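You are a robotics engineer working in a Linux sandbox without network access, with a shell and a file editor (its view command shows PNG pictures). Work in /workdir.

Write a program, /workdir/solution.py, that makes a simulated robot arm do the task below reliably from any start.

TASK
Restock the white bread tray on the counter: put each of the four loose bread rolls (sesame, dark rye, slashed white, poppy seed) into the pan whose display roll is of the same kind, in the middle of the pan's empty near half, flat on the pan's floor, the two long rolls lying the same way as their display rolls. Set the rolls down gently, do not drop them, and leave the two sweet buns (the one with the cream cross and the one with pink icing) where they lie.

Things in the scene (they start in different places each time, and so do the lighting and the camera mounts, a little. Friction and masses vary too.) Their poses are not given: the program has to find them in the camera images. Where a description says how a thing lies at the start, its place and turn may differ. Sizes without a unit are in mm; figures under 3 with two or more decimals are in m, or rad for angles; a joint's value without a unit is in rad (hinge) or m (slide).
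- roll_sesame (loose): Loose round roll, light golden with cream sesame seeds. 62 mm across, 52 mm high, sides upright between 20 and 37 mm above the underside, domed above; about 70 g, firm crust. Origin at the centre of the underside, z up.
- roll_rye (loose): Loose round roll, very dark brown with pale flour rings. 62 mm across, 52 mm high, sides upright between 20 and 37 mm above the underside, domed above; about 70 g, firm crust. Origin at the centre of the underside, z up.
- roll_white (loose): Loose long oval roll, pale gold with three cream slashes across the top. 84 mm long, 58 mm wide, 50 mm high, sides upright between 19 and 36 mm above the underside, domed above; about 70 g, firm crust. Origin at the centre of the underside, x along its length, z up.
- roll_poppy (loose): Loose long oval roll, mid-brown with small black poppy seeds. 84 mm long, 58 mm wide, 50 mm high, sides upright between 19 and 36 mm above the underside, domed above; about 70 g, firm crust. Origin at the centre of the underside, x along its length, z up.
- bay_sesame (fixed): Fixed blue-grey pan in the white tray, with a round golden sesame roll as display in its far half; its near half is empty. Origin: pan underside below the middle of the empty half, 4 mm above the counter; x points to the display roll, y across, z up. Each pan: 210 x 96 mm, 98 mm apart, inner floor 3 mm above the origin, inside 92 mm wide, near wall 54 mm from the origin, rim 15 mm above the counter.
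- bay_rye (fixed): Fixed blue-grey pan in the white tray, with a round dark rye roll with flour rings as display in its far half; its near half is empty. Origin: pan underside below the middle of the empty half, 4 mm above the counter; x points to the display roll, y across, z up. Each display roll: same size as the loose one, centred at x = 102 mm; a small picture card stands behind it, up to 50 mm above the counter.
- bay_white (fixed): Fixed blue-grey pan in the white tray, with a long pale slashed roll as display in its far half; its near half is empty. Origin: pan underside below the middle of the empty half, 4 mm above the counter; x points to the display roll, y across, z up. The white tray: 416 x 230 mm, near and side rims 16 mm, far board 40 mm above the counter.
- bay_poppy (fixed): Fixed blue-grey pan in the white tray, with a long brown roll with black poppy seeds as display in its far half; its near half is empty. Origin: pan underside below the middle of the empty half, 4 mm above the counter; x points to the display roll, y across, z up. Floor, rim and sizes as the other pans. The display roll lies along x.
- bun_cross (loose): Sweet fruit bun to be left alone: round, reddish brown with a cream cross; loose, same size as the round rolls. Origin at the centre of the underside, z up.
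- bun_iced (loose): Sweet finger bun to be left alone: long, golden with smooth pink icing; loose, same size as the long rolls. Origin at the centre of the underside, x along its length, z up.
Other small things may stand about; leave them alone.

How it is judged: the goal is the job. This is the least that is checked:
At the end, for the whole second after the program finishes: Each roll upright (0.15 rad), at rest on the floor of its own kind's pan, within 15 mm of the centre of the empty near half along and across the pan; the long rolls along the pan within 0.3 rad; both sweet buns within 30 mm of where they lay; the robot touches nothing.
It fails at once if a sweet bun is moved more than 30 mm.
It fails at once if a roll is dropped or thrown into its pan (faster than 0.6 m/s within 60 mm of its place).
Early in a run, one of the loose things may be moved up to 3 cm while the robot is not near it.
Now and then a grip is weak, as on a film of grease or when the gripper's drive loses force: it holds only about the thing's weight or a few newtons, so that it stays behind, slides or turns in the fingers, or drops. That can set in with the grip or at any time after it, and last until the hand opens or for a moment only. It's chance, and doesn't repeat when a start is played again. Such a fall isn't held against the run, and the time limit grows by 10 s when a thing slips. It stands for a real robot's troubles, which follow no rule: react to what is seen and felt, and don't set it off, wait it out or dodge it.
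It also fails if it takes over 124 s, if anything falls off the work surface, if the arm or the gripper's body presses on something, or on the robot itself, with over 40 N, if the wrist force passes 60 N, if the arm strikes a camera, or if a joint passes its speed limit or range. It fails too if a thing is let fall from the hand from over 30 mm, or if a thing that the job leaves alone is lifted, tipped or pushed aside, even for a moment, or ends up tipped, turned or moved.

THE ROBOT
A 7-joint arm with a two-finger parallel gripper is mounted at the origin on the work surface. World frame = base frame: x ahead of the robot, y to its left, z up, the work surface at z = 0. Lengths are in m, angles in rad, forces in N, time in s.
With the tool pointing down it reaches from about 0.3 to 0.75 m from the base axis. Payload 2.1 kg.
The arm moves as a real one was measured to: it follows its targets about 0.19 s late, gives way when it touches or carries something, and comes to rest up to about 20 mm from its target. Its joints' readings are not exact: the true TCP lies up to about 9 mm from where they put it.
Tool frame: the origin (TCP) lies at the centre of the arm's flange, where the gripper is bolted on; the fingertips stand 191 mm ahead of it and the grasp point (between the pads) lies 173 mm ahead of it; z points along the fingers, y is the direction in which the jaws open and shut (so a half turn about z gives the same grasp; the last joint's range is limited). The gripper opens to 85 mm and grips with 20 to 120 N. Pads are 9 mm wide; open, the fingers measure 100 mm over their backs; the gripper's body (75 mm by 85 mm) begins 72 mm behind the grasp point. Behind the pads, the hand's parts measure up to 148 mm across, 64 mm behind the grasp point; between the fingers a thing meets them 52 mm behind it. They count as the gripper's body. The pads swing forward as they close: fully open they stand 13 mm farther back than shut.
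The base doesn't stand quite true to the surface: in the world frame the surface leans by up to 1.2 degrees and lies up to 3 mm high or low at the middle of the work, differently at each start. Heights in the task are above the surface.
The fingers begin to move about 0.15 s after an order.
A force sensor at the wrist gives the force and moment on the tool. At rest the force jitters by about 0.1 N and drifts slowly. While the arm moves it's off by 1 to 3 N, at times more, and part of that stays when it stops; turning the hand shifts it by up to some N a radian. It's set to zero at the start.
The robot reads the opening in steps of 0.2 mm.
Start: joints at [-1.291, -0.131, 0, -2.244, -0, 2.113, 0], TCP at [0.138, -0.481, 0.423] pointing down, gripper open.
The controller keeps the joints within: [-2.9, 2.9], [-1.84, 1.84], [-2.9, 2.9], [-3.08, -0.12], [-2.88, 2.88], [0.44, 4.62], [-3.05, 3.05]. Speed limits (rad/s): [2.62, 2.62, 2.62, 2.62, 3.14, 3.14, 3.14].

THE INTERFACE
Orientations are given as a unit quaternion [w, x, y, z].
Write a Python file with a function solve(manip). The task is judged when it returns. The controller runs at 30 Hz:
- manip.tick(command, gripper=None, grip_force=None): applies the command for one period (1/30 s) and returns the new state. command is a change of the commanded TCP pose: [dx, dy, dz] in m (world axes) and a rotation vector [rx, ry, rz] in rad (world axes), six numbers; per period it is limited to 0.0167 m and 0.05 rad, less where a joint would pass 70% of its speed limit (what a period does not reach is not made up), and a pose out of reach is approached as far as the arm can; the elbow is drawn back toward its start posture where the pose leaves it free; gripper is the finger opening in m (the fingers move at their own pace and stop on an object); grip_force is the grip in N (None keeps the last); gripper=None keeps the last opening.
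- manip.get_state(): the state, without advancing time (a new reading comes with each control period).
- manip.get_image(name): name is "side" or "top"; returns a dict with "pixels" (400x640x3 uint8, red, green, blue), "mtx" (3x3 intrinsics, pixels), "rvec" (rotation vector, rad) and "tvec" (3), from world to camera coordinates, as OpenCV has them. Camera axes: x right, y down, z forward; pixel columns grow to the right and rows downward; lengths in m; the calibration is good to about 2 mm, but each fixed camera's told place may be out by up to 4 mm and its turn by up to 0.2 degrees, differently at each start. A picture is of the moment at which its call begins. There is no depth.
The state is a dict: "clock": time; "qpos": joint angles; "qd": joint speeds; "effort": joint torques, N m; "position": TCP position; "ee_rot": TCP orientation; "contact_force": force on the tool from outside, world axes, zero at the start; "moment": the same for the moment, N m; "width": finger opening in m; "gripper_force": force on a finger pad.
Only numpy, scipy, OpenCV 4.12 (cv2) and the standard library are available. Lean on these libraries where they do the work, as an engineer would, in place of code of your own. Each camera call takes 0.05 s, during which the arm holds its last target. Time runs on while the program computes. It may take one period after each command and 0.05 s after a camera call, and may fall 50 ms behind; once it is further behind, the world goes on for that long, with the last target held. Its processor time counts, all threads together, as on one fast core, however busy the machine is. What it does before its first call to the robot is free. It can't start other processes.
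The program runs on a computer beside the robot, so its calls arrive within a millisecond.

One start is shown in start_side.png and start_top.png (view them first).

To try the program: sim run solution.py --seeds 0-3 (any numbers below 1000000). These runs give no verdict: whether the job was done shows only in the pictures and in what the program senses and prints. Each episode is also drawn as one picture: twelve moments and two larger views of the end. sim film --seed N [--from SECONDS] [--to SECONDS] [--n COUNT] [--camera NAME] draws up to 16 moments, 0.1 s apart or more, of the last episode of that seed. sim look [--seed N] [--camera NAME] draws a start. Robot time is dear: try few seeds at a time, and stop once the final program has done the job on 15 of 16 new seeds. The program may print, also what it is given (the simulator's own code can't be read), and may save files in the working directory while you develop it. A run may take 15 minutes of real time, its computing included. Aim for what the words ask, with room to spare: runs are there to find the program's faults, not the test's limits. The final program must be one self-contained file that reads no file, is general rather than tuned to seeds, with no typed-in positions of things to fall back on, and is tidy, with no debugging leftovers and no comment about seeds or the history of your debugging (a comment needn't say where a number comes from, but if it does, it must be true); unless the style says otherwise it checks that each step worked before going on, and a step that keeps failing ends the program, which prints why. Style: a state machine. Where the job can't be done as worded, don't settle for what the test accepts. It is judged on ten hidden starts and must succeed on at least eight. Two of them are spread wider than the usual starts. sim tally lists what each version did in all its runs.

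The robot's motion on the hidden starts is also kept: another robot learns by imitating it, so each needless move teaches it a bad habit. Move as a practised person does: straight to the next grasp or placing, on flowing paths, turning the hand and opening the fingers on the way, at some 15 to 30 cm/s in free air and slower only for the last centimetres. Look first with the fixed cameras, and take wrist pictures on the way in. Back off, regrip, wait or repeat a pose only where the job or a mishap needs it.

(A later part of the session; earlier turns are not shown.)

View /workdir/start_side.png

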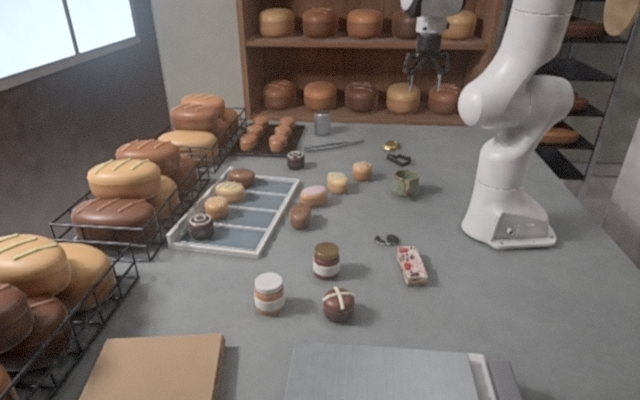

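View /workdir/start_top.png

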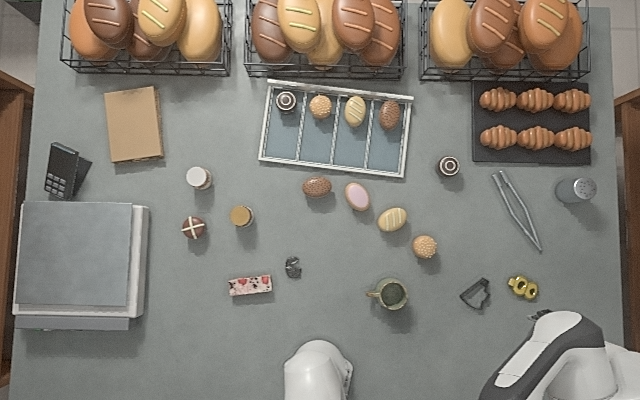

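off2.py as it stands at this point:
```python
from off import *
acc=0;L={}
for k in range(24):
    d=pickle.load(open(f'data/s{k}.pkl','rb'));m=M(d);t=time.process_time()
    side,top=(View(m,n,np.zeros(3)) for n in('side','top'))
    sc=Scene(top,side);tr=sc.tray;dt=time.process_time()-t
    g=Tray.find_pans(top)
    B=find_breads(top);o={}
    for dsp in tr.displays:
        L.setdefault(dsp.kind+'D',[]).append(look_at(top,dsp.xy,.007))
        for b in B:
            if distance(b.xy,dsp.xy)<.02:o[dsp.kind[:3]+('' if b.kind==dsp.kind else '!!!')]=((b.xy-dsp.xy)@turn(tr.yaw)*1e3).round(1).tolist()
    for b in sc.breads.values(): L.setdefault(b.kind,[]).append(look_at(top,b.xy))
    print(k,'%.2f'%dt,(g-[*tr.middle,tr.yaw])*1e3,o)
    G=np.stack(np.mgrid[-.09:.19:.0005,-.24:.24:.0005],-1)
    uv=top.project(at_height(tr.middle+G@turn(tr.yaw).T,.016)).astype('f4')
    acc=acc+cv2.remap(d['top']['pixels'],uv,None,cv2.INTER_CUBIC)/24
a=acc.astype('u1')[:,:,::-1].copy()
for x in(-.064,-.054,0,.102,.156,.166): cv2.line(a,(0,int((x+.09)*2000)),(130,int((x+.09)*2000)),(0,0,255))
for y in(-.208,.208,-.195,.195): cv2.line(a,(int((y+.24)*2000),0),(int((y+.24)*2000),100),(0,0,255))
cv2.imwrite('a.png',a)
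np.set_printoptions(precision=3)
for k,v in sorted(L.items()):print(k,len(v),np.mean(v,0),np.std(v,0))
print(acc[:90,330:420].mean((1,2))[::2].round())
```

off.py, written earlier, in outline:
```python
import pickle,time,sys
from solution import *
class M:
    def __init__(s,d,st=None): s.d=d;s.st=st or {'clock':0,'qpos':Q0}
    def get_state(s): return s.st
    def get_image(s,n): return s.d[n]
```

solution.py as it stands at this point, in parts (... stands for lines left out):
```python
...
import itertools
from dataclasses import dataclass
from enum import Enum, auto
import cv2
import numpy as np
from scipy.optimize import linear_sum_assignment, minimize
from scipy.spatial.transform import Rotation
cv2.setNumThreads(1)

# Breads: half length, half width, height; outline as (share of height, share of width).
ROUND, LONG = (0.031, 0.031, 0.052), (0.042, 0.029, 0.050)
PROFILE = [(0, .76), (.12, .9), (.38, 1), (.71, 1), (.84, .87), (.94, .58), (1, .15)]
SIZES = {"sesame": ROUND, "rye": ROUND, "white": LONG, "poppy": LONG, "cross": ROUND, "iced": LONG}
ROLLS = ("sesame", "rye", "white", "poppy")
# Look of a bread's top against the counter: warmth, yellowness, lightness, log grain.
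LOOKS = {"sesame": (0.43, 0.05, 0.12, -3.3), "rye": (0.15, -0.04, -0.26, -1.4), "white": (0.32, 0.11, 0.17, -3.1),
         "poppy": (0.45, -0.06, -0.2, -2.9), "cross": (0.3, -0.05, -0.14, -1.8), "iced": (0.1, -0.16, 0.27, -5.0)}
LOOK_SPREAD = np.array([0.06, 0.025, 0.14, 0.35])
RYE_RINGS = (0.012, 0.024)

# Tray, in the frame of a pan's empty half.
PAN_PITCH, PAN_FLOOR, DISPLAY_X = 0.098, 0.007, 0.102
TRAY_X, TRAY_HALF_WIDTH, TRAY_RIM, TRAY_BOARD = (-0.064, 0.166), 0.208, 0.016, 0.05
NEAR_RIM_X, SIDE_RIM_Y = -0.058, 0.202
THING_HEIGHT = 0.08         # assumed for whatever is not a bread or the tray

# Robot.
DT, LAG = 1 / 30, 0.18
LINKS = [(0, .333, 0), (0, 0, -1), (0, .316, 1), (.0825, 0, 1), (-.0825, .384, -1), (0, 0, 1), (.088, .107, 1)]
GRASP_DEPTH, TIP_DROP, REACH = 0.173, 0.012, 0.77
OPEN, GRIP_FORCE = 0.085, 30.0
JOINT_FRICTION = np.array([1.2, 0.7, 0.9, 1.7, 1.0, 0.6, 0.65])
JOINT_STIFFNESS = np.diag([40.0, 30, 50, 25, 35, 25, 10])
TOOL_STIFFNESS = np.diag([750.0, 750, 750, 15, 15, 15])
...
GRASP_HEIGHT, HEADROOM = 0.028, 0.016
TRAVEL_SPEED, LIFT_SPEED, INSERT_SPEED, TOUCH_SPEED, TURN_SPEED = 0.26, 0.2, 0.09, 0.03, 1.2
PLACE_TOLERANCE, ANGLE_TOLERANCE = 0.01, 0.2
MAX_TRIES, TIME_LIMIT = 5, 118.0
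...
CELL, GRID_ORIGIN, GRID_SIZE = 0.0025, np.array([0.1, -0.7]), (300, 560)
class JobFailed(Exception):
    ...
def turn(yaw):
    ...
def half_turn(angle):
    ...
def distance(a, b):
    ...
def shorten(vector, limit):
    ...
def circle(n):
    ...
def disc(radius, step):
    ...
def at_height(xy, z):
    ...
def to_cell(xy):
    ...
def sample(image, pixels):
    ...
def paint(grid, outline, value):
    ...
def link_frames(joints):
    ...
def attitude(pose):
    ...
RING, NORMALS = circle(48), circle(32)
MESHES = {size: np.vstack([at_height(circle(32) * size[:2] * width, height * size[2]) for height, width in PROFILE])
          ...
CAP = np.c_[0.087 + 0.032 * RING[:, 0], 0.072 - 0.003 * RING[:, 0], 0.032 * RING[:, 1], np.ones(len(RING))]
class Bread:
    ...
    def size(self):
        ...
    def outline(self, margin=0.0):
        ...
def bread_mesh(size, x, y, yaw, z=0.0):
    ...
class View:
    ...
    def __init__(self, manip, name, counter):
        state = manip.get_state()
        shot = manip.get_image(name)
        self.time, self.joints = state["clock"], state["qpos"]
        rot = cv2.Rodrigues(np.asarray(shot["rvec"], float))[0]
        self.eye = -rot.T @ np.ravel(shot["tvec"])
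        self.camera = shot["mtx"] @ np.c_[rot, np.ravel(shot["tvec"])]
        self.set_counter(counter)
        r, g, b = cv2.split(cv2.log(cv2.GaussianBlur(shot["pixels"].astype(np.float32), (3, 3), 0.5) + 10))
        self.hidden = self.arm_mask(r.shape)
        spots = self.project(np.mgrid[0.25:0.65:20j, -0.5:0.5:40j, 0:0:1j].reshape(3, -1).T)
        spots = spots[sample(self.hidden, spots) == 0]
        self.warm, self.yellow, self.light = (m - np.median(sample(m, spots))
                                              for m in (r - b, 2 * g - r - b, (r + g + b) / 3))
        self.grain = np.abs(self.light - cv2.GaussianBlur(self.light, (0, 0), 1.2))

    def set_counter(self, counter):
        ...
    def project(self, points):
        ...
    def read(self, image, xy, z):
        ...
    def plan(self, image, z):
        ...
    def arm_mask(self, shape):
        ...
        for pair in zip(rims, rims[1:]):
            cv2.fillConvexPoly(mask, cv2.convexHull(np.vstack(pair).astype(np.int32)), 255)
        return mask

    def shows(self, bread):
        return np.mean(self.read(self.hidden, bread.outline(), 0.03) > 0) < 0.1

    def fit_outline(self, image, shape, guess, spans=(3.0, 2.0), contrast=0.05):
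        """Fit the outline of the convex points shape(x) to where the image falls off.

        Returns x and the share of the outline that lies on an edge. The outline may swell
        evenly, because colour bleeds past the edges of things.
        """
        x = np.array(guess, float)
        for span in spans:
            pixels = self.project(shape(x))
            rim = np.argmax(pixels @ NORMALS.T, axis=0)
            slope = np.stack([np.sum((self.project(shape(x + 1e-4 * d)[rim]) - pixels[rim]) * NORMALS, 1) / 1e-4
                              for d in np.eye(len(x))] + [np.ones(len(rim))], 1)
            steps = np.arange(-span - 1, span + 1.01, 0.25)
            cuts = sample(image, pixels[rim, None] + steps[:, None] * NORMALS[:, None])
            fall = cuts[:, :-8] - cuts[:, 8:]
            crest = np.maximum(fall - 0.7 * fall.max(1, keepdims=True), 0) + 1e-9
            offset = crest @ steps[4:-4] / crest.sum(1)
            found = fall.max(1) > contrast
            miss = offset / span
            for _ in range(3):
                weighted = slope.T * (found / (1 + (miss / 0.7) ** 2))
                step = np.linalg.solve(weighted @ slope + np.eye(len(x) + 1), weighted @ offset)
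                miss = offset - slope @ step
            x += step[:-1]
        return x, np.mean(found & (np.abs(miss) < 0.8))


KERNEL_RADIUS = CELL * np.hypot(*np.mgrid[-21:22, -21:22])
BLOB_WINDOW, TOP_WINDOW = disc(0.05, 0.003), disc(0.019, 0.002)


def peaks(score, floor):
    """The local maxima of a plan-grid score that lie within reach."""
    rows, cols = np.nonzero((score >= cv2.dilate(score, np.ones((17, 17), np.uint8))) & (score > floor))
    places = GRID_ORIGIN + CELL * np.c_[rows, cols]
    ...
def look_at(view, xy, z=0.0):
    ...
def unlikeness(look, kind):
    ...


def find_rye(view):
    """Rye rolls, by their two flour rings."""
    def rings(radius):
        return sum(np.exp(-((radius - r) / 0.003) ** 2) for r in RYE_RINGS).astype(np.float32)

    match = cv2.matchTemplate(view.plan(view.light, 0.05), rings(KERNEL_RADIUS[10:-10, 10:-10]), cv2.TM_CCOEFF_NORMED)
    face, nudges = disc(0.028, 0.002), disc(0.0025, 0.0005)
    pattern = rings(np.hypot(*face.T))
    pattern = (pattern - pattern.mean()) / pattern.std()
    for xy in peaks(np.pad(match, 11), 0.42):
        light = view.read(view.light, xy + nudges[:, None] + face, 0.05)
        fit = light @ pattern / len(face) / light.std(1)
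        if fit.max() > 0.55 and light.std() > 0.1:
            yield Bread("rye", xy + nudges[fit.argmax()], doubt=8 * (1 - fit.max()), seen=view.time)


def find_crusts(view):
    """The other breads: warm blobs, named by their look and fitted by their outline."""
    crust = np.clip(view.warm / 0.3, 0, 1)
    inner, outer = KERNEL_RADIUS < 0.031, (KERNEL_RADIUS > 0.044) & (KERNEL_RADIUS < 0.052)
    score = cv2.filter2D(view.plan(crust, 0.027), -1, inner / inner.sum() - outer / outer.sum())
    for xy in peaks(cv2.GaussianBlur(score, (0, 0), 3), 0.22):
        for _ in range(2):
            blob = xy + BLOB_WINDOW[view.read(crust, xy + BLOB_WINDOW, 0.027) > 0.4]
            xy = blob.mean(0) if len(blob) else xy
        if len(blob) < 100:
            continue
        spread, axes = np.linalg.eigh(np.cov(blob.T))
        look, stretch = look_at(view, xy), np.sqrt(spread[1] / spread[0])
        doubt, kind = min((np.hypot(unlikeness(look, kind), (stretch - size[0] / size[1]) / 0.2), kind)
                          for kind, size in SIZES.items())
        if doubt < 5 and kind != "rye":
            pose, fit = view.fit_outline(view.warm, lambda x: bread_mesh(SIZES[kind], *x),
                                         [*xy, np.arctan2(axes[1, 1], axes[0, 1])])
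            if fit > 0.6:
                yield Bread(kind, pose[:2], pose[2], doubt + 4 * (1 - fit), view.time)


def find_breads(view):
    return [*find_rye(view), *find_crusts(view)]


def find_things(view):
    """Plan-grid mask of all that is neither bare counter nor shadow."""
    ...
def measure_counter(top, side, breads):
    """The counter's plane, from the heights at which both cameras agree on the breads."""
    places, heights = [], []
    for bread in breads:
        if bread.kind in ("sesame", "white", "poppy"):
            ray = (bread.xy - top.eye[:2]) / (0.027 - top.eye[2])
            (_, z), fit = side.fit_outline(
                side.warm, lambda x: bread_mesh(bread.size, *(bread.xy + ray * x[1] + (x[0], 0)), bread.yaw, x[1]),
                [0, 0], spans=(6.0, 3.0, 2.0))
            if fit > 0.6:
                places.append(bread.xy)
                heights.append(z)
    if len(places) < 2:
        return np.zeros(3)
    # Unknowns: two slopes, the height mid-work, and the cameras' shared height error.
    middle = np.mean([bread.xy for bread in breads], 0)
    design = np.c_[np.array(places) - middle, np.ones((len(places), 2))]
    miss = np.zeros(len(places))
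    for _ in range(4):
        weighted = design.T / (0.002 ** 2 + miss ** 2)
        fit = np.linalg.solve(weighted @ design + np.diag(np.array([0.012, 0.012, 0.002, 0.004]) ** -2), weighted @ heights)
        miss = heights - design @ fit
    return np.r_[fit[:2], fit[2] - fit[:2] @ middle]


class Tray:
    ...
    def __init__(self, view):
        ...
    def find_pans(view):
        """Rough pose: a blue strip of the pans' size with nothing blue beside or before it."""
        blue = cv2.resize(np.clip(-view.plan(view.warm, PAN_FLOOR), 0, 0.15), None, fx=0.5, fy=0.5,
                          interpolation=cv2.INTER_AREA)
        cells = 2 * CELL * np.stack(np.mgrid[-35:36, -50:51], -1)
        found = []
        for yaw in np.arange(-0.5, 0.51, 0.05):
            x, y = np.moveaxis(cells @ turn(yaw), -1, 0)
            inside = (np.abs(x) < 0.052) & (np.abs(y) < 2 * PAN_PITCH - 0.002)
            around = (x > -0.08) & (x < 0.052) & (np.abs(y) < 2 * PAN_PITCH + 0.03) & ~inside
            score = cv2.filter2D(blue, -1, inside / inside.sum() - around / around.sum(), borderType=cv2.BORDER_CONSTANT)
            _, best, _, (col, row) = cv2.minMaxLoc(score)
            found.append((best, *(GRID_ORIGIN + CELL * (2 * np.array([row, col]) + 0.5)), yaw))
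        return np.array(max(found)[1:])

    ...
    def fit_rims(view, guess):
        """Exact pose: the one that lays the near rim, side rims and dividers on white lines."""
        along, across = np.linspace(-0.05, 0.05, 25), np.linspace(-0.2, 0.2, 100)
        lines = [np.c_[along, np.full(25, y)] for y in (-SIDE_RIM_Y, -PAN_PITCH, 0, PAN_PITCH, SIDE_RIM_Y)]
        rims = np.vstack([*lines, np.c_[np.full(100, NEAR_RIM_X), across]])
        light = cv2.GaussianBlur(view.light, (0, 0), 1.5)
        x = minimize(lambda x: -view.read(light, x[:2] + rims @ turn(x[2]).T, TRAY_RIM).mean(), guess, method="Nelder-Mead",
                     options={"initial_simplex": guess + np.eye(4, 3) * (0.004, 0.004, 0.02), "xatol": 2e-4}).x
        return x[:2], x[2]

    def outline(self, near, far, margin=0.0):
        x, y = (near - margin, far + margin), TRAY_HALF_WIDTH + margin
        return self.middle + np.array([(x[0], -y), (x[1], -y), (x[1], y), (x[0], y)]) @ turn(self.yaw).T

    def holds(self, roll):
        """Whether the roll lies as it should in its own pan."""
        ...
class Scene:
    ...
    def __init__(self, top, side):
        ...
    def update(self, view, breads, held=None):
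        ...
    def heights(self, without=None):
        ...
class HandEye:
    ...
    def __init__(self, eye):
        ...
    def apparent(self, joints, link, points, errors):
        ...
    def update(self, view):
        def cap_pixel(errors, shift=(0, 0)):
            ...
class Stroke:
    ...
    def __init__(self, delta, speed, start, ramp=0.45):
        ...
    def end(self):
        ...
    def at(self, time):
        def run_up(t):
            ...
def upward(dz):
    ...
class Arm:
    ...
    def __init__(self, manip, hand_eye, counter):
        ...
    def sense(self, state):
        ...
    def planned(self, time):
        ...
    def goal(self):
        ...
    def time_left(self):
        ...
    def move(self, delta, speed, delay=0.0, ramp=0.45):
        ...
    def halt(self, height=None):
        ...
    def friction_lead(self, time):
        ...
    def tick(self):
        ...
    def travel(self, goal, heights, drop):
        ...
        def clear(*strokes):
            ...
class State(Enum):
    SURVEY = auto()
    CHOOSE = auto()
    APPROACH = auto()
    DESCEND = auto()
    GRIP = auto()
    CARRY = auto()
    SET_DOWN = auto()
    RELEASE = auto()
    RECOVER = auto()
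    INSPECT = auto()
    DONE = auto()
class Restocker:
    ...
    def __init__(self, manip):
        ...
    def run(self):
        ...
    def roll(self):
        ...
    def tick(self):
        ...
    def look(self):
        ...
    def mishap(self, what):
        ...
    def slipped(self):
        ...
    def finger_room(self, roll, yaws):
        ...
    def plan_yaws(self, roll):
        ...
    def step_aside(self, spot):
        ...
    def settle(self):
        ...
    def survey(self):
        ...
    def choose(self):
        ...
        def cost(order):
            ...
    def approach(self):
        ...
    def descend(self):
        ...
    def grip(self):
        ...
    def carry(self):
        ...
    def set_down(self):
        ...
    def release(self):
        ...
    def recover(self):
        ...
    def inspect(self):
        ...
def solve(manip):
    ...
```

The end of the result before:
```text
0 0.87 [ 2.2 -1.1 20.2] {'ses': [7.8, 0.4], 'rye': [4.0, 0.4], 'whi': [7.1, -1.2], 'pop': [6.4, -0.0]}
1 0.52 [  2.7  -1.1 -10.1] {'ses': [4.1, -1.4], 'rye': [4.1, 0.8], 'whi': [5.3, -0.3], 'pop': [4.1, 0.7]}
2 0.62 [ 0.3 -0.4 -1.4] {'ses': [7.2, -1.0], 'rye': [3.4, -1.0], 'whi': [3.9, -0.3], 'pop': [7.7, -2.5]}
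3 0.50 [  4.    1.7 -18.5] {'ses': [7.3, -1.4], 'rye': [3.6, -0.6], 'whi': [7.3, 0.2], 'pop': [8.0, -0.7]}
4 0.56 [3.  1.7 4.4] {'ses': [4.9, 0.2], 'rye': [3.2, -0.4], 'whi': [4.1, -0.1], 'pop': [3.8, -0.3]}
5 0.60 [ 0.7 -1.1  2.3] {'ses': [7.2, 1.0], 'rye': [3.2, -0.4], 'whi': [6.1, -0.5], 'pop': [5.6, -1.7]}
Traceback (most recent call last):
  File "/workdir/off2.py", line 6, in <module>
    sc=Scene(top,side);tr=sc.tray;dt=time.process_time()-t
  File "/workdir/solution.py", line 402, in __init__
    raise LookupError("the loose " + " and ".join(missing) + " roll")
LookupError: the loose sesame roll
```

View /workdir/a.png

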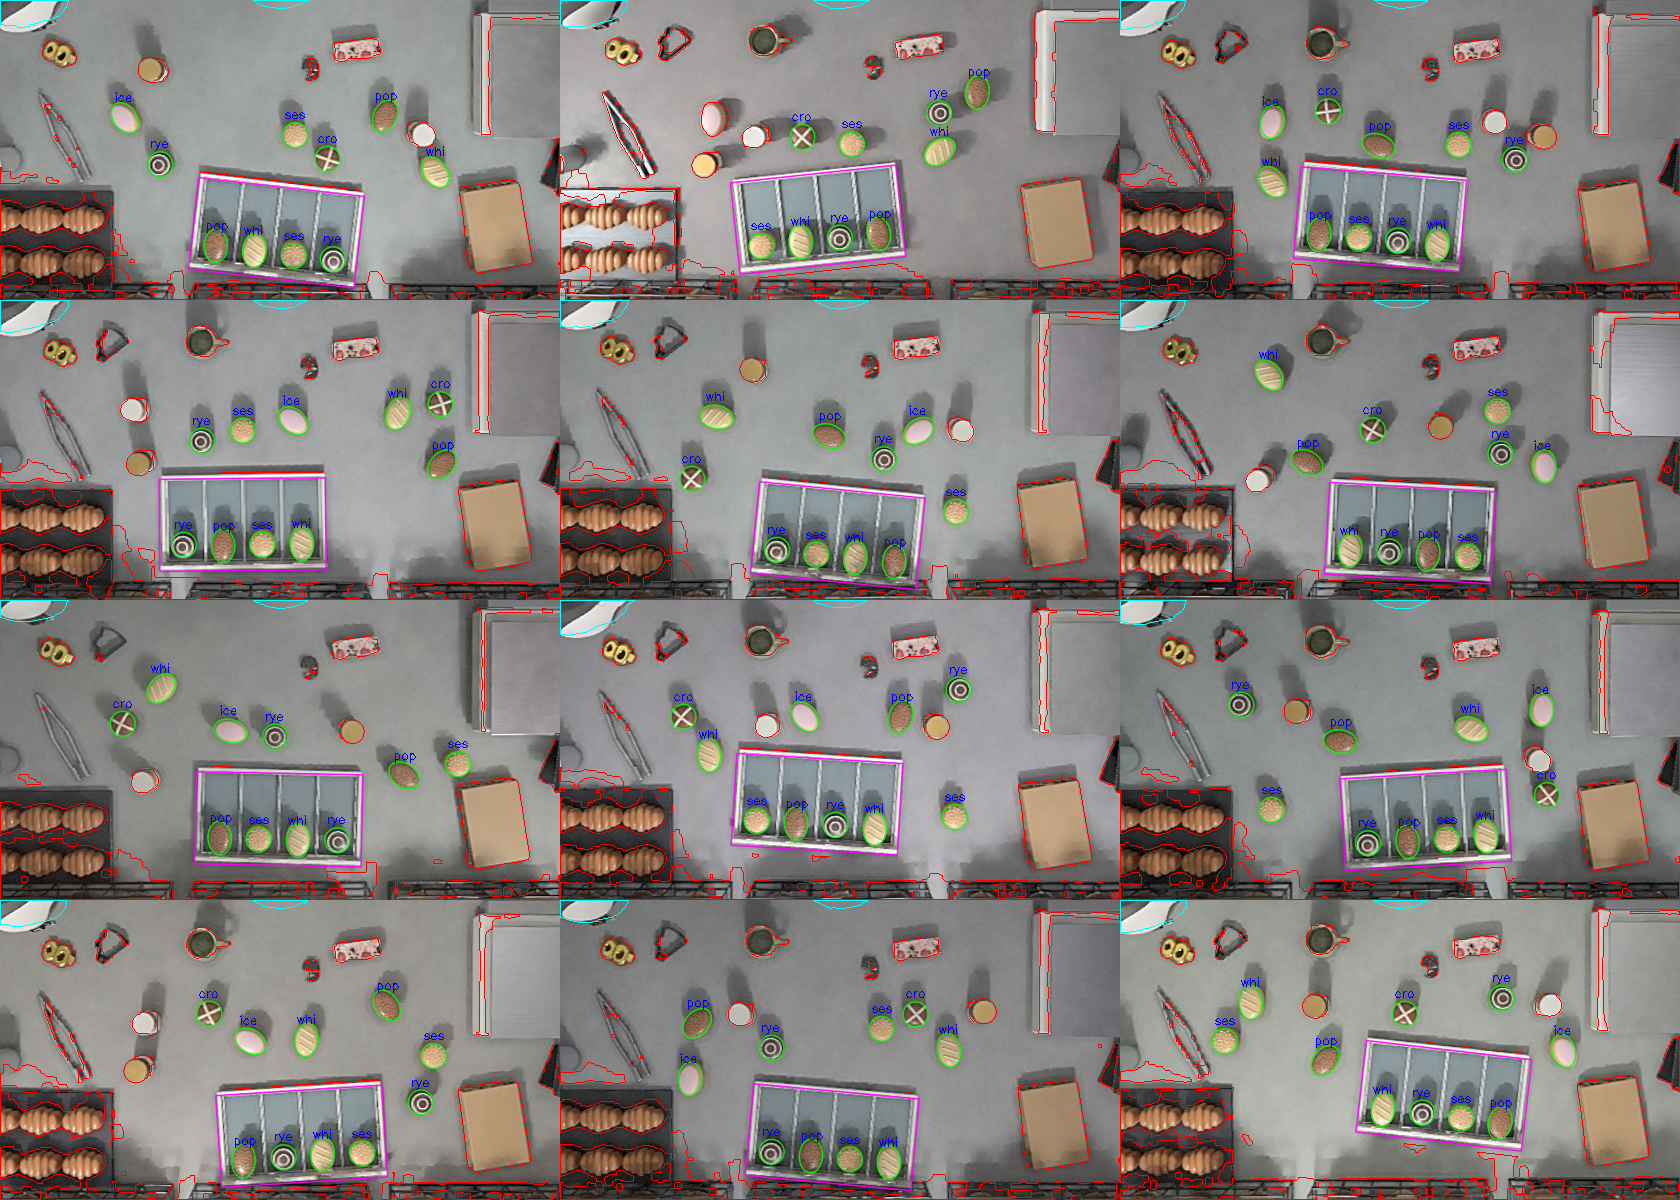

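```bash
cd /workdir; cat > ed2.py <<'E'
s=open('solution.py').read()
a=s.index('        for _ in range(2):\n            blob');b=s.index('def find_breads')
s=s[:a]+'''        level = max(0.55 * look_at(view, xy)[0], 0.1)
        for _ in range(2):
            blob = xy + BLOB_WINDOW[view.read(view.warm, xy + BLOB_WINDOW, 0.027) > level]
            xy = blob.mean(0) if len(blob) else xy
        if len(blob) < 100:
            continue
        long_axis = np.linalg.eigh(np.cov(blob.T))[1][:, 1]
        look, readings = look_at(view, xy), []
        for kind in CRUSTS:
            if unlikeness(look, kind) < 5:
                pose, fit = view.fit_outline(view.warm, lambda x: bread_mesh(SIZES[kind], *x),
                                             [*xy, np.arctan2(long_axis[1], long_axis[0])])
                if fit > 0.6:
                    doubt = unlikeness(look_at(view, pose[:2]), kind) + 6 * (1 - fit)
                    readings.append(Bread(kind, pose[:2], pose[2], doubt, view.time))
        if readings:
            yield min(readings, key=lambda bread: bread.doubt)


'''+s[b:]
s=s.replace('disc(0.05, 0.003), disc(0.019','disc(0.048, 0.003), disc(0.019')
s=s.replace('# Look of a','CRUSTS = ("sesame", "white", "poppy", "cross", "iced")\n# Look of a')
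open('solution.py','w').write(s)
E
python3 ed2.py; OMP_NUM_THREADS=1 python3 off2.py
```

View /workdir/a.png

```text
0 0.74 [ 2.2 -1.1 19.8] {'ses': [7.8, 0.3], 'rye': [4.1, 0.4], 'whi': [7.0, -1.3], 'pop': [5.3, -1.8]}
1 0.86 [ 2.7 -1.1 -9.6] {'ses': [4.4, -1.4], 'rye': [4.0, 0.9], 'rye!!!': [2.6, -1.7], 'whi': [5.5, -0.2], 'pop': [4.1, 0.8]}
2 0.96 [ 0.2 -0.3 -1.3] {'ses': [7.2, -0.9], 'rye': [3.2, -1.0], 'rye!!!': [9.0, -0.1], 'whi': [3.9, -0.2], 'pop': [7.6, -2.2]}
3 0.93 [  3.9   1.7 -18.7] {'ses': [7.3, -1.5], 'rye': [3.9, -1.1], 'rye!!!': [6.6, 0.9], 'whi': [7.1, -0.3], 'pop': [8.3, -1.1]}
4 0.94 [3.1 1.7 4.2] {'ses': [5.0, 0.4], 'rye': [3.2, -0.4], 'rye!!!': [7.7, 2.3], 'whi': [4.2, -0.1], 'pop': [4.0, -0.2]}
5 0.94 [ 0.6 -1.1  2.2] {'ses': [7.0, 1.0], 'rye': [3.1, -0.4], 'rye!!!': [9.0, -0.6], 'whi': [6.1, -0.6], 'pop': [5.0, -0.9]}
Traceback (most recent call last):
  File "/workdir/off2.py", line 6, in <module>
    sc=Scene(top,side);tr=sc.tray;dt=time.process_time()-t
  File "/workdir/solution.py", line 406, in __init__
    raise LookupError("the loose " + " and ".join(missing) + " roll")
LookupError: the loose sesame roll
```

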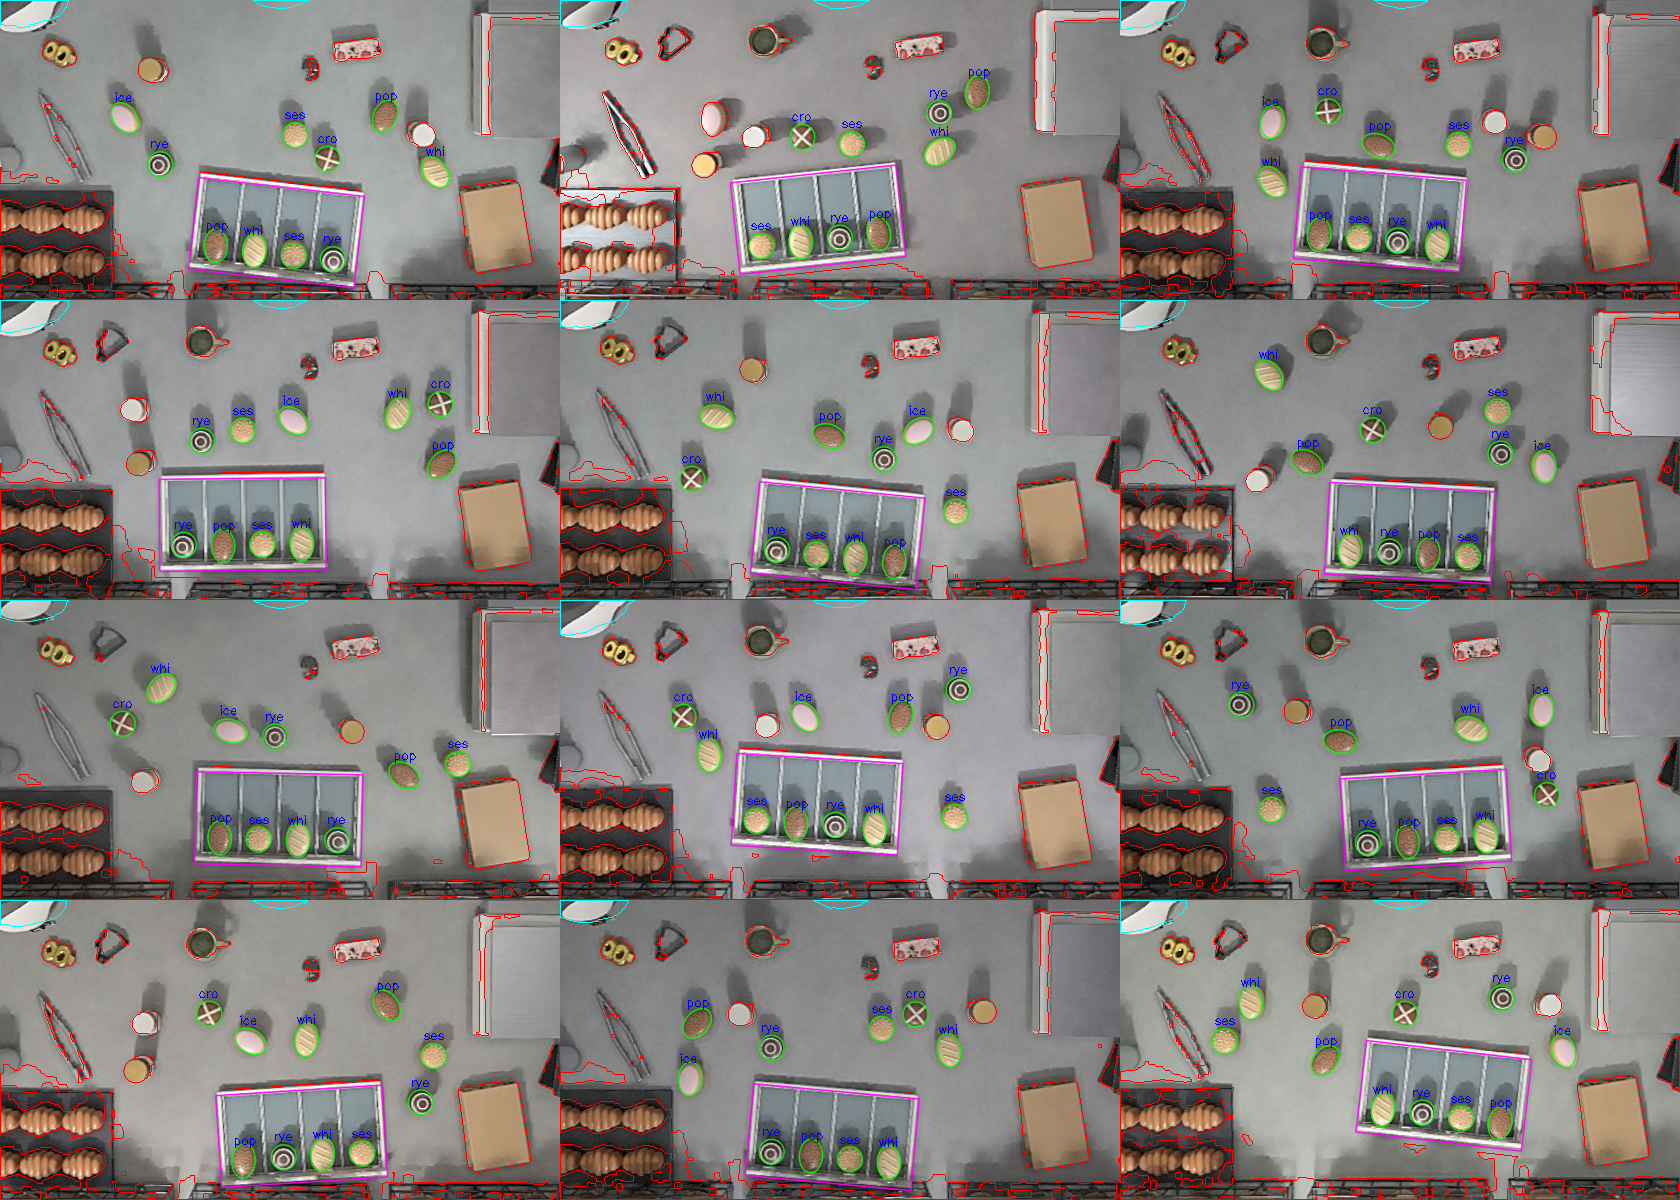

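```bash
cd /workdir; cat > off3.py <<'E'
from off import *
import cProfile,pstats
np.set_printoptions(precision=3)
d=pickle.load(open(f'data/s6.pkl','rb'));m=M(d)
side,top=(View(m,n,np.zeros(3)) for n in('side','top'))
for b in find_breads(top):print(b,look_at(top,b.xy))
c=measure_counter(top,side,list(find_crusts(top)));top.set_counter(c)
for b in find_breads(top):print(b.kind,b.xy,top.shows(b))
print([ (p.xy) for p in Tray(top).displays])
d=pickle.load(open(f'data/s5.pkl','rb'));m=M(d)
side,top=(View(m,n,np.zeros(3)) for n in('side','top'))
cProfile.run('Scene(top,side);View(m,"top",c)','/tmp/p');pstats.Stats('/tmp/p').sort_stats('cumtime').print_stats(16)
E
OMP_NUM_THREADS=1 python3 off3.py
```

```text
Bread(kind='rye', xy=array([ 0.441, -0.013]), yaw=0.0, doubt=np.float32(0.90581274), seen=0) [ 0.122 -0.054 -0.269 -1.562]
Bread(kind='rye', xy=array([0.7  , 0.142]), yaw=0.0, doubt=np.float32(1.9686499), seen=0) [ 0.124 -0.051 -0.183 -1.601]
Bread(kind='white', xy=array([ 0.32 , -0.298]), yaw=np.float64(2.425653763673504), doubt=np.float64(1.212445956310894), seen=0) [ 0.31   0.096  0.11  -3.443]
Bread(kind='cross', xy=array([ 0.408, -0.394]), yaw=np.float64(1.8887179507621816), doubt=np.float64(1.3776030658729792), seen=0) [ 0.268 -0.053 -0.181 -1.815]
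Bread(kind='iced', xy=array([ 0.427, -0.125]), yaw=np.float64(1.276502844593712), doubt=np.float64(1.3651813842219225), seen=0) [ 0.08  -0.179  0.256 -5.379]
Bread(kind='sesame', xy=array([0.509, 0.443]), yaw=np.float64(-3.182775306372921), doubt=np.float64(3.172738872255608), seen=0) [ 0.409  0.03   0.164 -3.329]
Bread(kind='poppy', xy=array([0.538, 0.31 ]), yaw=np.float64(0.9671120473864434), doubt=np.float64(1.27549521464656), seen=0) [ 0.402 -0.078 -0.14  -3.082]
Bread(kind='poppy', xy=array([ 0.694, -0.153]), yaw=np.float64(3.186612665723026), doubt=np.float64(2.359777572998736), seen=0) [ 0.446 -0.076 -0.248 -3.054]
Bread(kind='sesame', xy=array([ 0.698, -0.054]), yaw=np.float64(-3.5541818723568657), doubt=np.float64(1.079791726030228), seen=0) [ 0.429  0.032  0.127 -3.303]
Bread(kind='white', xy=array([0.701, 0.044]), yaw=np.float64(-3.1341625491733476), doubt=np.float64(0.7732679077483865), seen=0) [ 0.307  0.093  0.203 -3.158]
Bread(kind='cross', xy=array([0.705, 0.143]), yaw=np.float64(0.9178722067171162), doubt=np.float64(4.344334427967354), seen=0) [ 0.11  -0.049 -0.093 -1.651]
rye [ 0.441 -0.013] True
rye [0.7   0.142] True
white [ 0.32  -0.298] True
cross [ 0.408 -0.394] True
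iced [ 0.427 -0.125] True
white [0.51  0.444] True
poppy [0.538 0.31 ] True
poppy [ 0.694 -0.152] True
sesame [ 0.697 -0.055] True
white [0.701 0.044] True
cross [0.705 0.143] True
[array([ 0.69 , -0.053]), array([0.696, 0.143]), array([0.693, 0.045]), array([ 0.687, -0.151])]
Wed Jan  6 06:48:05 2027    /tmp/p

         50979 function calls in 0.793 seconds

   Ordered by: cumulative time
   List reduced from 258 to 16 due to restriction <16>

   ncalls  tottime  percall  cumtime  percall filename:lineno(function)
        1    0.000    0.000    0.793    0.793 {built-in method builtins.exec}
        1    0.000    0.000    0.793    0.793 <string>:1(<module>)
        1    0.000    0.000    0.783    0.783 /workdir/solution.py:396(__init__)
       23    0.432    0.019    0.432    0.019 {filter2D}
       22    0.009    0.000    0.363    0.017 /workdir/solution.py:274(find_crusts)
        1    0.000    0.000    0.320    0.320 /workdir/solution.py:341(__init__)
        1    0.008    0.008    0.307    0.307 /workdir/solution.py:355(find_pans)
        1    0.000    0.000    0.188    0.188 /workdir/solution.py:299(find_breads)
       48    0.044    0.001    0.148    0.003 /workdir/solution.py:209(fit_outline)
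      583    0.002    0.000    0.071    0.000 /workdir/solution.py:182(read)
      110    0.002    0.000    0.054    0.000 /workdir/solution.py:247(look_at)
        3    0.007    0.002    0.052    0.017 /workdir/solution.py:258(find_rye)
      550    0.005    0.000    0.051    0.000 /workdir/solution.py:249(<genexpr>)
      986    0.041    0.000    0.041    0.000 /workdir/solution.py:178(project)
      390    0.012    0.000    0.037    0.000 /workdir/solution.py:149(bread_mesh)
      336    0.003    0.000    0.034    0.000 /workdir/solution.py:290(<lambda>)
```

```bash
cd /workdir; cat > off3.py <<'E'
from off import *
np.set_printoptions(precision=2)
R={}
for k in range(24):
    d=pickle.load(open(f'data/s{k}.pkl','rb'));top=View(M(d),'top',np.zeros(3))
    maps={'log':top.warm,'half':top.warm*np.exp(top.light/2),'lin':top.warm*np.exp(top.light)}
    maps['linb']=top.warm*np.exp(top.light)/np.exp(cv2.GaussianBlur(top.light,(0,0),2))
    for b in find_crusts(top):
        if b.kind in('cross','iced') or b.xy[0]>.64:continue
        if k==6 and b.xy[1]>.4:b.kind='sesame'
        for n,m in maps.items():
            o=[]
            for size in(b.size,LONG if b.size is ROUND else ROUND):
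                p,f=top.fit_outline(m,lambda x:bread_mesh(size,*x),[*b.xy,b.yaw]);o.append(f)
                if size is b.size:dd=np.r_[(p[:2]-b.xy)*1e3]
            R.setdefault((b.kind,n),[]).append([*o,o[0]-o[1],*dd])
for k,v in sorted(R.items()):print(k,len(v),np.mean(v,0),'min',np.min(v,0),'max',np.max(v,0))
E
OMP_NUM_THREADS=1 python3 off3.py
```

```text
('poppy', 'half') 24 [ 0.99  0.33  0.66  0.13 -0.01] min [ 0.94  0.22  0.16 -0.92 -0.39] max [1.   0.78 0.78 0.43 0.56]
('poppy', 'lin') 24 [ 1.    0.38  0.62  0.51 -0.02] min [ 1.    0.28  0.22 -1.89 -0.86] max [1.   0.78 0.72 1.23 0.79]
('poppy', 'linb') 24 [ 1.    0.36  0.63  0.12 -0.06] min [ 0.94  0.28  0.47 -1.23 -0.68] max [1.   0.53 0.72 0.63 0.38]
('poppy', 'log') 24 [ 0.97  0.34  0.63  0.   -0.03] min [ 0.78  0.22  0.28 -0.14 -0.44] max [1.   0.56 0.78 0.14 0.07]
('sesame', 'half') 23 [ 0.97  0.69  0.28 -0.17  0.09] min [ 0.72  0.5   0.06 -0.65 -0.32] max [1.   0.81 0.5  0.22 0.51]
('sesame', 'lin') 23 [1.   0.8  0.2  0.09 0.13] min [ 1.    0.75  0.12 -0.73 -0.86] max [1.   0.88 0.25 0.62 1.28]
('sesame', 'linb') 23 [ 0.99  0.74  0.26 -0.41  0.14] min [ 0.88  0.53  0.16 -1.28 -0.54] max [1.   0.81 0.47 0.01 0.8 ]
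('sesame', 'log') 23 [ 0.92  0.55  0.37 -0.03  0.05] min [ 0.59  0.28 -0.06 -0.44 -1.  ] max [1.   0.78 0.69 0.26 0.54]
('white', 'half') 26 [ 0.99  0.62  0.37  0.03 -0.02] min [ 0.91  0.47  0.06 -0.62 -0.71] max [1.   0.88 0.53 0.92 0.61]
('white', 'lin') 26 [ 1.    0.43  0.57  0.04 -0.02] min [ 1.    0.31  0.34 -2.01 -1.17] max [1.   0.66 0.69 1.22 1.13]
('white', 'linb') 26 [ 1.    0.53  0.47 -0.3   0.06] min [ 1.    0.31  0.12 -1.61 -0.63] max [1.   0.88 0.69 0.49 0.89]
('white', 'log') 26 [ 0.98  0.75  0.23 -0.02  0.02] min [ 0.84  0.56  0.03 -0.3  -0.06] max [1.   0.94 0.41 0.25 0.17]
```

```bash
cd /workdir; cat > ed3.py <<'E'
s=open('solution.py').read()
def rep(a,b,n=1):
    global s
    assert s.count(a)>=1,a
    s=s.replace(a,b)
rep('''        self.grain = np.abs(''','''        self.crust = self.warm * cv2.exp(self.light)
        self.grain = np.abs(''')
a=s.index('    crust = np.clip(view.warm / 0.3');b=s.index('        if len(blob) < 100')
s=s[:a]+'''    plan = view.plan(np.clip(view.warm / 0.25, 0, 1), 0.027)
    score = cv2.GaussianBlur(plan, (0, 0), 5) - cv2.blur(plan, (41, 41))
    for xy in peaks(score, 0.15):
        level = max(0.5 * view.read(view.crust, xy + TOP_WINDOW, 0.047).mean(), 0.06)
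        for _ in range(2):
            blob = xy + BLOB_WINDOW[view.read(view.crust, xy + BLOB_WINDOW, 0.027) > level]
            xy = blob.mean(0) if len(blob) else xy
'''+s[b:]
rep('view.fit_outline(view.warm,','view.fit_outline(view.crust,')
rep('side.warm, lambda','side.crust, lambda')
rep('''                if fit > 0.6:
                    doubt = unlikeness(look_at(view, pose[:2]), kind) + 6 * (1 - fit)''','''                if fit > 0.7:
                    doubt = unlikeness(look_at(view, pose[:2]), kind) + 10 * (1 - fit)''')
rep('np.abs(miss) < 0.8','np.abs(miss) < 0.7')
rep('contrast=0.05','contrast=0.03')
rep('''    return [*find_rye(view), *find_crusts(view)]''','''    ryes = list(find_rye(view))
    return ryes + [b for b in find_crusts(view) if all(distance(b.xy, rye.xy) > 0.03 for rye in ryes)]''')
rep('fx=0.5, fy=0.5','fx=0.25, fy=0.25')
rep('2 * CELL * np.stack(np.mgrid[-35:36, -50:51], -1)','4 * CELL * np.stack(np.mgrid[-18:19, -25:26], -1)')
rep('(2 * np.array([row, col]) + 0.5)','(4 * np.array([row, col]) + 1.5)')
a=s.index('        light = cv2.GaussianBlur(view.light, (0, 0), 1.5)');b=s.index('    def outline(self, near')
s=s[:a]+'''        pose = guess
        for blur in (3.0, 1.2):
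            light = cv2.GaussianBlur(view.light, (0, 0), blur)
            pose = minimize(lambda x: -view.read(light, x[:2] + rims @ turn(x[2]).T, TRAY_RIM).mean(), pose,
                            method="Nelder-Mead",
                            options={"initial_simplex": pose + np.eye(4, 3) * (0.004, 0.004, 0.02), "xatol": 3e-4}).x
        return pose[:2], pose[2]

'''+s[b:]
rep('NEAR_RIM_X, SIDE_RIM_Y = -0.058','NEAR_RIM_X, SIDE_RIM_Y = -0.059')
rep('''KERNEL_RADIUS = CELL * np.hypot(*np.mgrid[-21:22, -21:22])\n''','')
rep('''    match = cv2.matchTemplate(view.plan(view.light, 0.05), rings(KERNEL_RADIUS[10:-10, 10:-10]), cv2.TM_CCOEFF_NORMED)''','''    template = rings(CELL * np.hypot(*np.mgrid[-11:12, -11:12]))
    match = cv2.matchTemplate(view.plan(view.light, 0.05), template, cv2.TM_CCOEFF_NORMED)''')
open('solution.py','w').write(s)
E
python3 ed3.py; rm a.png; OMP_NUM_THREADS=1 python3 off2.py && mv a.png b.png;  OMP_NUM_THREADS=1 python3 off.py | cut -c1-260
```

View /workdir/b.png

```text
0 0.57 [-0.8 -3.4 19.4] {'ses': [4.6, -0.1], 'rye': [3.7, 0.5], 'whi': [4.9, -0.9], 'pop': [5.0, -1.3]}
1 0.50 [-0.2  5.5 -9. ] {'ses': [2.0, -0.3], 'rye': [2.5, 0.2], 'whi': [2.9, -1.1], 'pop': [3.0, -0.7]}
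2 0.53 [ 2.3 -2.9 -2.2] {'ses': [3.8, -1.0], 'rye': [2.4, -1.2], 'whi': [3.7, -0.3], 'pop': [4.2, -1.6]}
3 0.45 [ 0.5 -0.7 30.8] {'ses': [3.7, -0.1], 'rye': [1.9, 0.0], 'whi': [4.5, 0.2], 'pop': [4.6, -0.5]}
4 0.40 [0.  4.3 4.1] {'ses': [3.2, 0.1], 'rye': [2.6, -0.4], 'whi': [3.5, -0.2], 'pop': [3.7, 0.7]}
5 0.43 [-2.3 -3.7  2.6] {'ses': [3.8, -0.1], 'rye': [2.2, -0.5], 'whi': [3.2, -0.5], 'pop': [3.8, -0.5]}
6 0.37 [ 3.4 -4.8 29.7] {'ses': [3.5, -0.9], 'rye': [2.8, -0.3], 'whi': [4.3, -0.4], 'pop': [4.3, -1.0]}
7 0.40 [ 0.5 -2.6 14.5] {'ses': [4.4, -1.5], 'rye': [2.8, -1.0], 'whi': [4.7, -0.0], 'pop': [5.1, -1.5]}
8 0.52 [  1.1   4.1 -16.8] {'ses': [3.2, 0.1], 'rye': [2.8, -0.4], 'whi': [3.0, 0.1], 'pop': [3.8, -0.1]}
9 0.59 [ -0.4   3.8 -16.4] {'ses': [3.7, 0.2], 'rye': [2.8, 0.0], 'whi': [3.5, -0.2], 'pop': [4.5, -1.4]}
10 0.57 [ -3.5  -0.8 -11. ] {'ses': [3.4, -0.4], 'rye': [2.8, -0.8], 'whi': [3.7, -0.1], 'pop': [3.9, -0.5]}
11 0.40 [ 1.4 -0.3  8.5] {'ses': [3.7, 0.4], 'rye': [2.0, 0.5], 'whi': [4.6, -0.0], 'pop': [3.2, 0.7]}
12 0.47 [ -3.4   1.2 -21.8] {'ses': [3.7, 0.2], 'rye': [1.6, -0.4], 'whi': [3.2, -0.8], 'pop': [3.9, -0.6]}
13 0.58 [ 3.9 -0.6  5.6] {'ses': [4.3, -0.5], 'rye': [3.6, 0.7], 'whi': [4.5, -0.1], 'pop': [4.8, -1.5]}
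14 0.54 [-4.1 -3.2 10.4] {'ses': [4.3, -1.3], 'rye': [2.8, 0.3], 'whi': [4.4, -2.7], 'pop': [4.7, -2.5]}
15 0.46 [2.3 6.  9.1] {'ses': [3.8, -0.7], 'rye': [3.6, 0.7], 'whi': [4.8, -0.6], 'pop': [5.1, -0.9]}
16 0.41 [ 4.5 -1.7 38.1] {'ses': [3.9, 0.6], 'rye': [2.4, -0.1], 'whi': [3.9, -0.4], 'pop': [3.9, -0.0]}
17 0.35 [ -1.4  -5.1 -16.6] {'ses': [3.6, -0.3], 'rye': [1.9, -0.9], 'whi': [3.1, -0.6], 'pop': [4.3, 0.4]}
18 0.52 [ 4.2  4.4 -1.7] {'ses': [3.4, -0.2], 'rye': [1.9, -0.8], 'whi': [3.8, -0.2], 'pop': [4.0, -1.0]}
19 0.33 [ 1.2 -4.5  3.1] {'ses': [3.1, -0.7], 'rye': [1.4, -0.9], 'whi': [3.3, -0.8], 'pop': [3.7, -0.7]}
20 0.33 [ 2.6  2.2 -3.7] {'ses': [4.3, 1.6], 'rye': [2.4, 2.6], 'whi': [4.7, 0.8], 'pop': [5.0, 0.3]}
21 0.37 [ 2.4  4.5 -0.4] {'ses': [4.2, 0.6], 'rye': [2.9, 1.4], 'whi': [4.4, -0.2], 'pop': [4.2, -0.6]}
22 0.39 [-2.7  1.6 16.4] {'ses': [3.2, -1.2], 'rye': [2.6, -0.5], 'whi': [3.9, -0.6], 'pop': [3.9, -0.8]}
23 0.37 [ 3.1  0.2 -4. ] {'ses': [4.2, 0.7], 'rye': [2.5, -0.2], 'whi': [4.2, 1.2], 'pop': [4.8, -1.0]}
cross 24 [ 0.297 -0.053 -0.139 -1.791] [0.023 0.023 0.042 0.062]
iced 24 [ 0.087 -0.166  0.274 -5.294] [0.015 0.024 0.041 0.151]
poppy 24 [ 0.459 -0.06  -0.223 -2.966] [0.046 0.021 0.077 0.134]
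poppyD 24 [ 0.449 -0.06  -0.183 -2.904] [0.043 0.023 0.056 0.076]
rye 24 [ 0.163 -0.054 -0.324 -1.397] [0.024 0.021 0.05  0.103]
ryeD 24 [ 0.145 -0.047 -0.221 -1.536] [0.018 0.021 0.05  0.075]
sesame 24 [ 0.433  0.051  0.111 -3.326] [0.016 0.023 0.042 0.149]
sesameD 24 [ 0.425  0.048  0.132 -3.36 ] [0.023 0.025 0.058 0.15 ]
white 24 [ 0.329  0.115  0.16  -3.13 ] [0.018 0.023 0.042 0.264]
whiteD 24 [ 0.32   0.11   0.186 -2.986] [0.018 0.024 0.052 0.15 ]
[159. 157. 153. 148. 142. 136. 131. 126. 120. 113. 106. 100.  97.  96.  96.  96.  95.  92.  86.  77.  69.  61.  61.  78. 114. 162. 207. 233. 242. 243. 238. 223. 204. 194. 198. 205. 201. 178. 147.
 126. 119. 122. 129. 135. 139.]
0 0.39s [0.4 0.4] 0.4 10 {'cro': 1.0, 'ice': 3.4, 'pop': 1.2, 'rye': 1.0, 'ses': 0.8, 'whi': 1.0} [0. 0. 0. 0.] [0. 0.] [0. 0.] []
1 0.48s [0.2 0.2] 0.8 12 {'cro': 2.6, 'ice': 4.8, 'pop': 1.6, 'rye': 0.9, 'ses': 1.7, 'whi': 1.6} [0. 0. 0. 0.] [0. 0.] [0. 0.] []
2 0.61s [1.1 0.5] -0.5 12 {'cro': 0.6, 'ice': 0.6, 'pop': 0.3, 'rye': 1.0, 'ses': 0.6, 'whi': 1.1} [0. 0. 0. 0.] [0. 0.] [0. 0.] []
3 0.34s [ 1.4 -0.5] 0.9 13 {'cro': 1.4, 'ice': 1.7, 'pop': 2.0, 'rye': 1.1, 'ses': 1.1, 'whi': 1.4} [0. 0. 0. 0.] [0. 0.] [0. 0.] []
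4 0.31s [ 0.4 -0.4] -0.3 12 {'cro': 1.3, 'ice': 1.5, 'pop': 1.0, 'rye': 1.1, 'ses': 0.5, 'whi': 0.6} [0. 0. 0. 0.] [0. 0.] [0. 0.] []
5 0.33s [0.8 0.9] -0.5 11 {'cro': 0.8, 'ice': 2.6, 'pop': 1.2, 'rye': 0.9, 'ses': 1.2, 'whi': 1.5} [0. 0. 0. 0.] [0. 0.] [0. 0.] []
6 0.33s [ 0.5 -0.2] 0.5 11 {'cro': 0.6, 'ice': 1.3, 'pop': 1.3, 'rye': 0.9, 'ses': 0.9, 'whi': 1.2} [0. 0. 0. 0.] [0. 0.] [0. 0.] []
7 0.31s [0.6 0.6] 0.9 12 {'cro': 1.2, 'ice': 1.8, 'pop': 1.8, 'rye': 1.0, 'ses': 1.4, 'whi': 1.9} [0. 0. 0. 0.] [0. 0.] [0. 0.] []
8 0.43s [0.6 0.1] 0.7 14 {'cro': 0.7, 'ice': 0.9, 'pop': 1.5, 'rye': 1.1, 'ses': 0.7, 'whi': 0.7} [0. 0. 0. 0.] [0. 0.] [0. 0.] []
9 0.35s [ 0.1 -0.2] -1.0 12 {'cro': 1.2, 'ice': 0.9, 'pop': 0.6, 'rye': 1.0, 'ses': 0.5, 'whi': 0.6} [0. 0. 0. 0.] [0. 0.] [0. 0.] []
10 0.42s [-0.   0.1] 0.1 12 {'cro': 0.8, 'ice': 0.3, 'pop': 1.2, 'rye': 0.9, 'ses': 0.7, 'whi': 1.2} [0. 0. 0. 0.] [0. 0.] [0. 0.] []
11 0.46s [0.6 0.3] 0.8 12 {'cro': 2.2, 'ice': 4.8, 'pop': 1.3, 'rye': 0.9, 'ses': 1.5, 'whi': 1.3} [0. 0. 0. 0.] [0. 0.] [0. 0.] []
12 0.46s [ 1.2 -0.7] 0.7 12 {'cro': 1.4, 'ice': 4.6, 'pop': 1.5, 'rye': 1.9, 'ses': 0.8, 'whi': 1.1} [0. 0. 0. 0.] [0. 0.] [0. 0.] []
13 0.41s [0.2 0.1] 0.6 13 {'cro': 0.5, 'ice': 0.9, 'pop': 0.9, 'rye': 1.1, 'ses': 1.3, 'whi': 2.1} [0. 0. 0. 0.] [0. 0.] [0. 0.] []
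14 0.35s [ 0.9 -0.5] -0.2 11 {'cro': 0.3, 'ice': 3.2, 'pop': 0.4, 'rye': 1.3, 'ses': 0.6, 'whi': 0.8} [0. 0. 0. 0.] [0. 0.] [0. 0.] []
15 0.33s [0.2 0.1] 0.2 12 {'cro': 1.4, 'ice': 1.7, 'pop': 2.3, 'rye': 1.4, 'ses': 1.5, 'whi': 2.2} [0. 0. 0. 0.] [0. 0.] [0. 0.] [('sesame', [0.42, -0.39], np.float64(5.1))]
16 0.33s [ 0.9 -0.5] 1.6 12 {'cro': 2.1, 'ice': 2.5, 'pop': 1.8, 'rye': 1.1, 'ses': 1.8, 'whi': 1.6} [0. 0. 0. 0.] [0. 0.] [0. 0.] []
17 0.33s [1.3 0.6] 1.4 12 {'cro': 1.1, 'ice': 1.0, 'pop': 0.9, 'rye': 1.0, 'ses': 0.7, 'whi': 1.0} [0. 0. 0. 0.] [0. 0.] [0. 0.] []
18 0.31s [1.6 0.5] -0.0 11 {'cro': 1.4, 'ice': 1.7, 'pop': 0.6, 'rye': 1.0, 'ses': 0.8, 'whi': 0.8} [0. 0. 0. 0.] [0. 0.] [0. 0.] []
19 0.35s [1.3 0.2] 0.6 12 {'cro': 0.9, 'ice': 1.0, 'pop': 0.8, 'rye': 1.0, 'ses': 0.9, 'whi': 0.7} [0. 0. 0. 0.] [0. 0.] [0. 0.] []
20 0.35s [ 1.4 -0.6] -0.3 12 {'cro': 1.7, 'ice': 1.8, 'pop': 2.1, 'rye': 1.0, 'ses': 1.9, 'whi': 2.2} [0. 0. 0. 0.] [0. 0.] [0. 0.] []
21 0.31s [ 0.2 -0.5] 1.2 11 {'cro': 0.4, 'ice': 0.9, 'pop': 1.1, 'rye': 1.2, 'ses': 0.7, 'whi': 0.4} [0. 0. 0. 0.] [0. 0.] [0. 0.] []
22 0.37s [ 0.6 -0.4] 0.1 13 {'cro': 1.4, 'ice': 1.8, 'pop': 1.9, 'rye': 1.0, 'ses': 1.0, 'whi': 1.2} [0. 0. 0. 0.] [0. 0.] [0. 0.] []
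23 0.39s [ 1.2 -0.6] -0.0 12 {'cro': 1.3, 'ice': 2.5, 'pop': 0.9, 'rye': 1.2, 'ses': 0.4, 'whi': 0.4} [0. 0. 0. 0.] [0. 0.] [0. 0.] []
```

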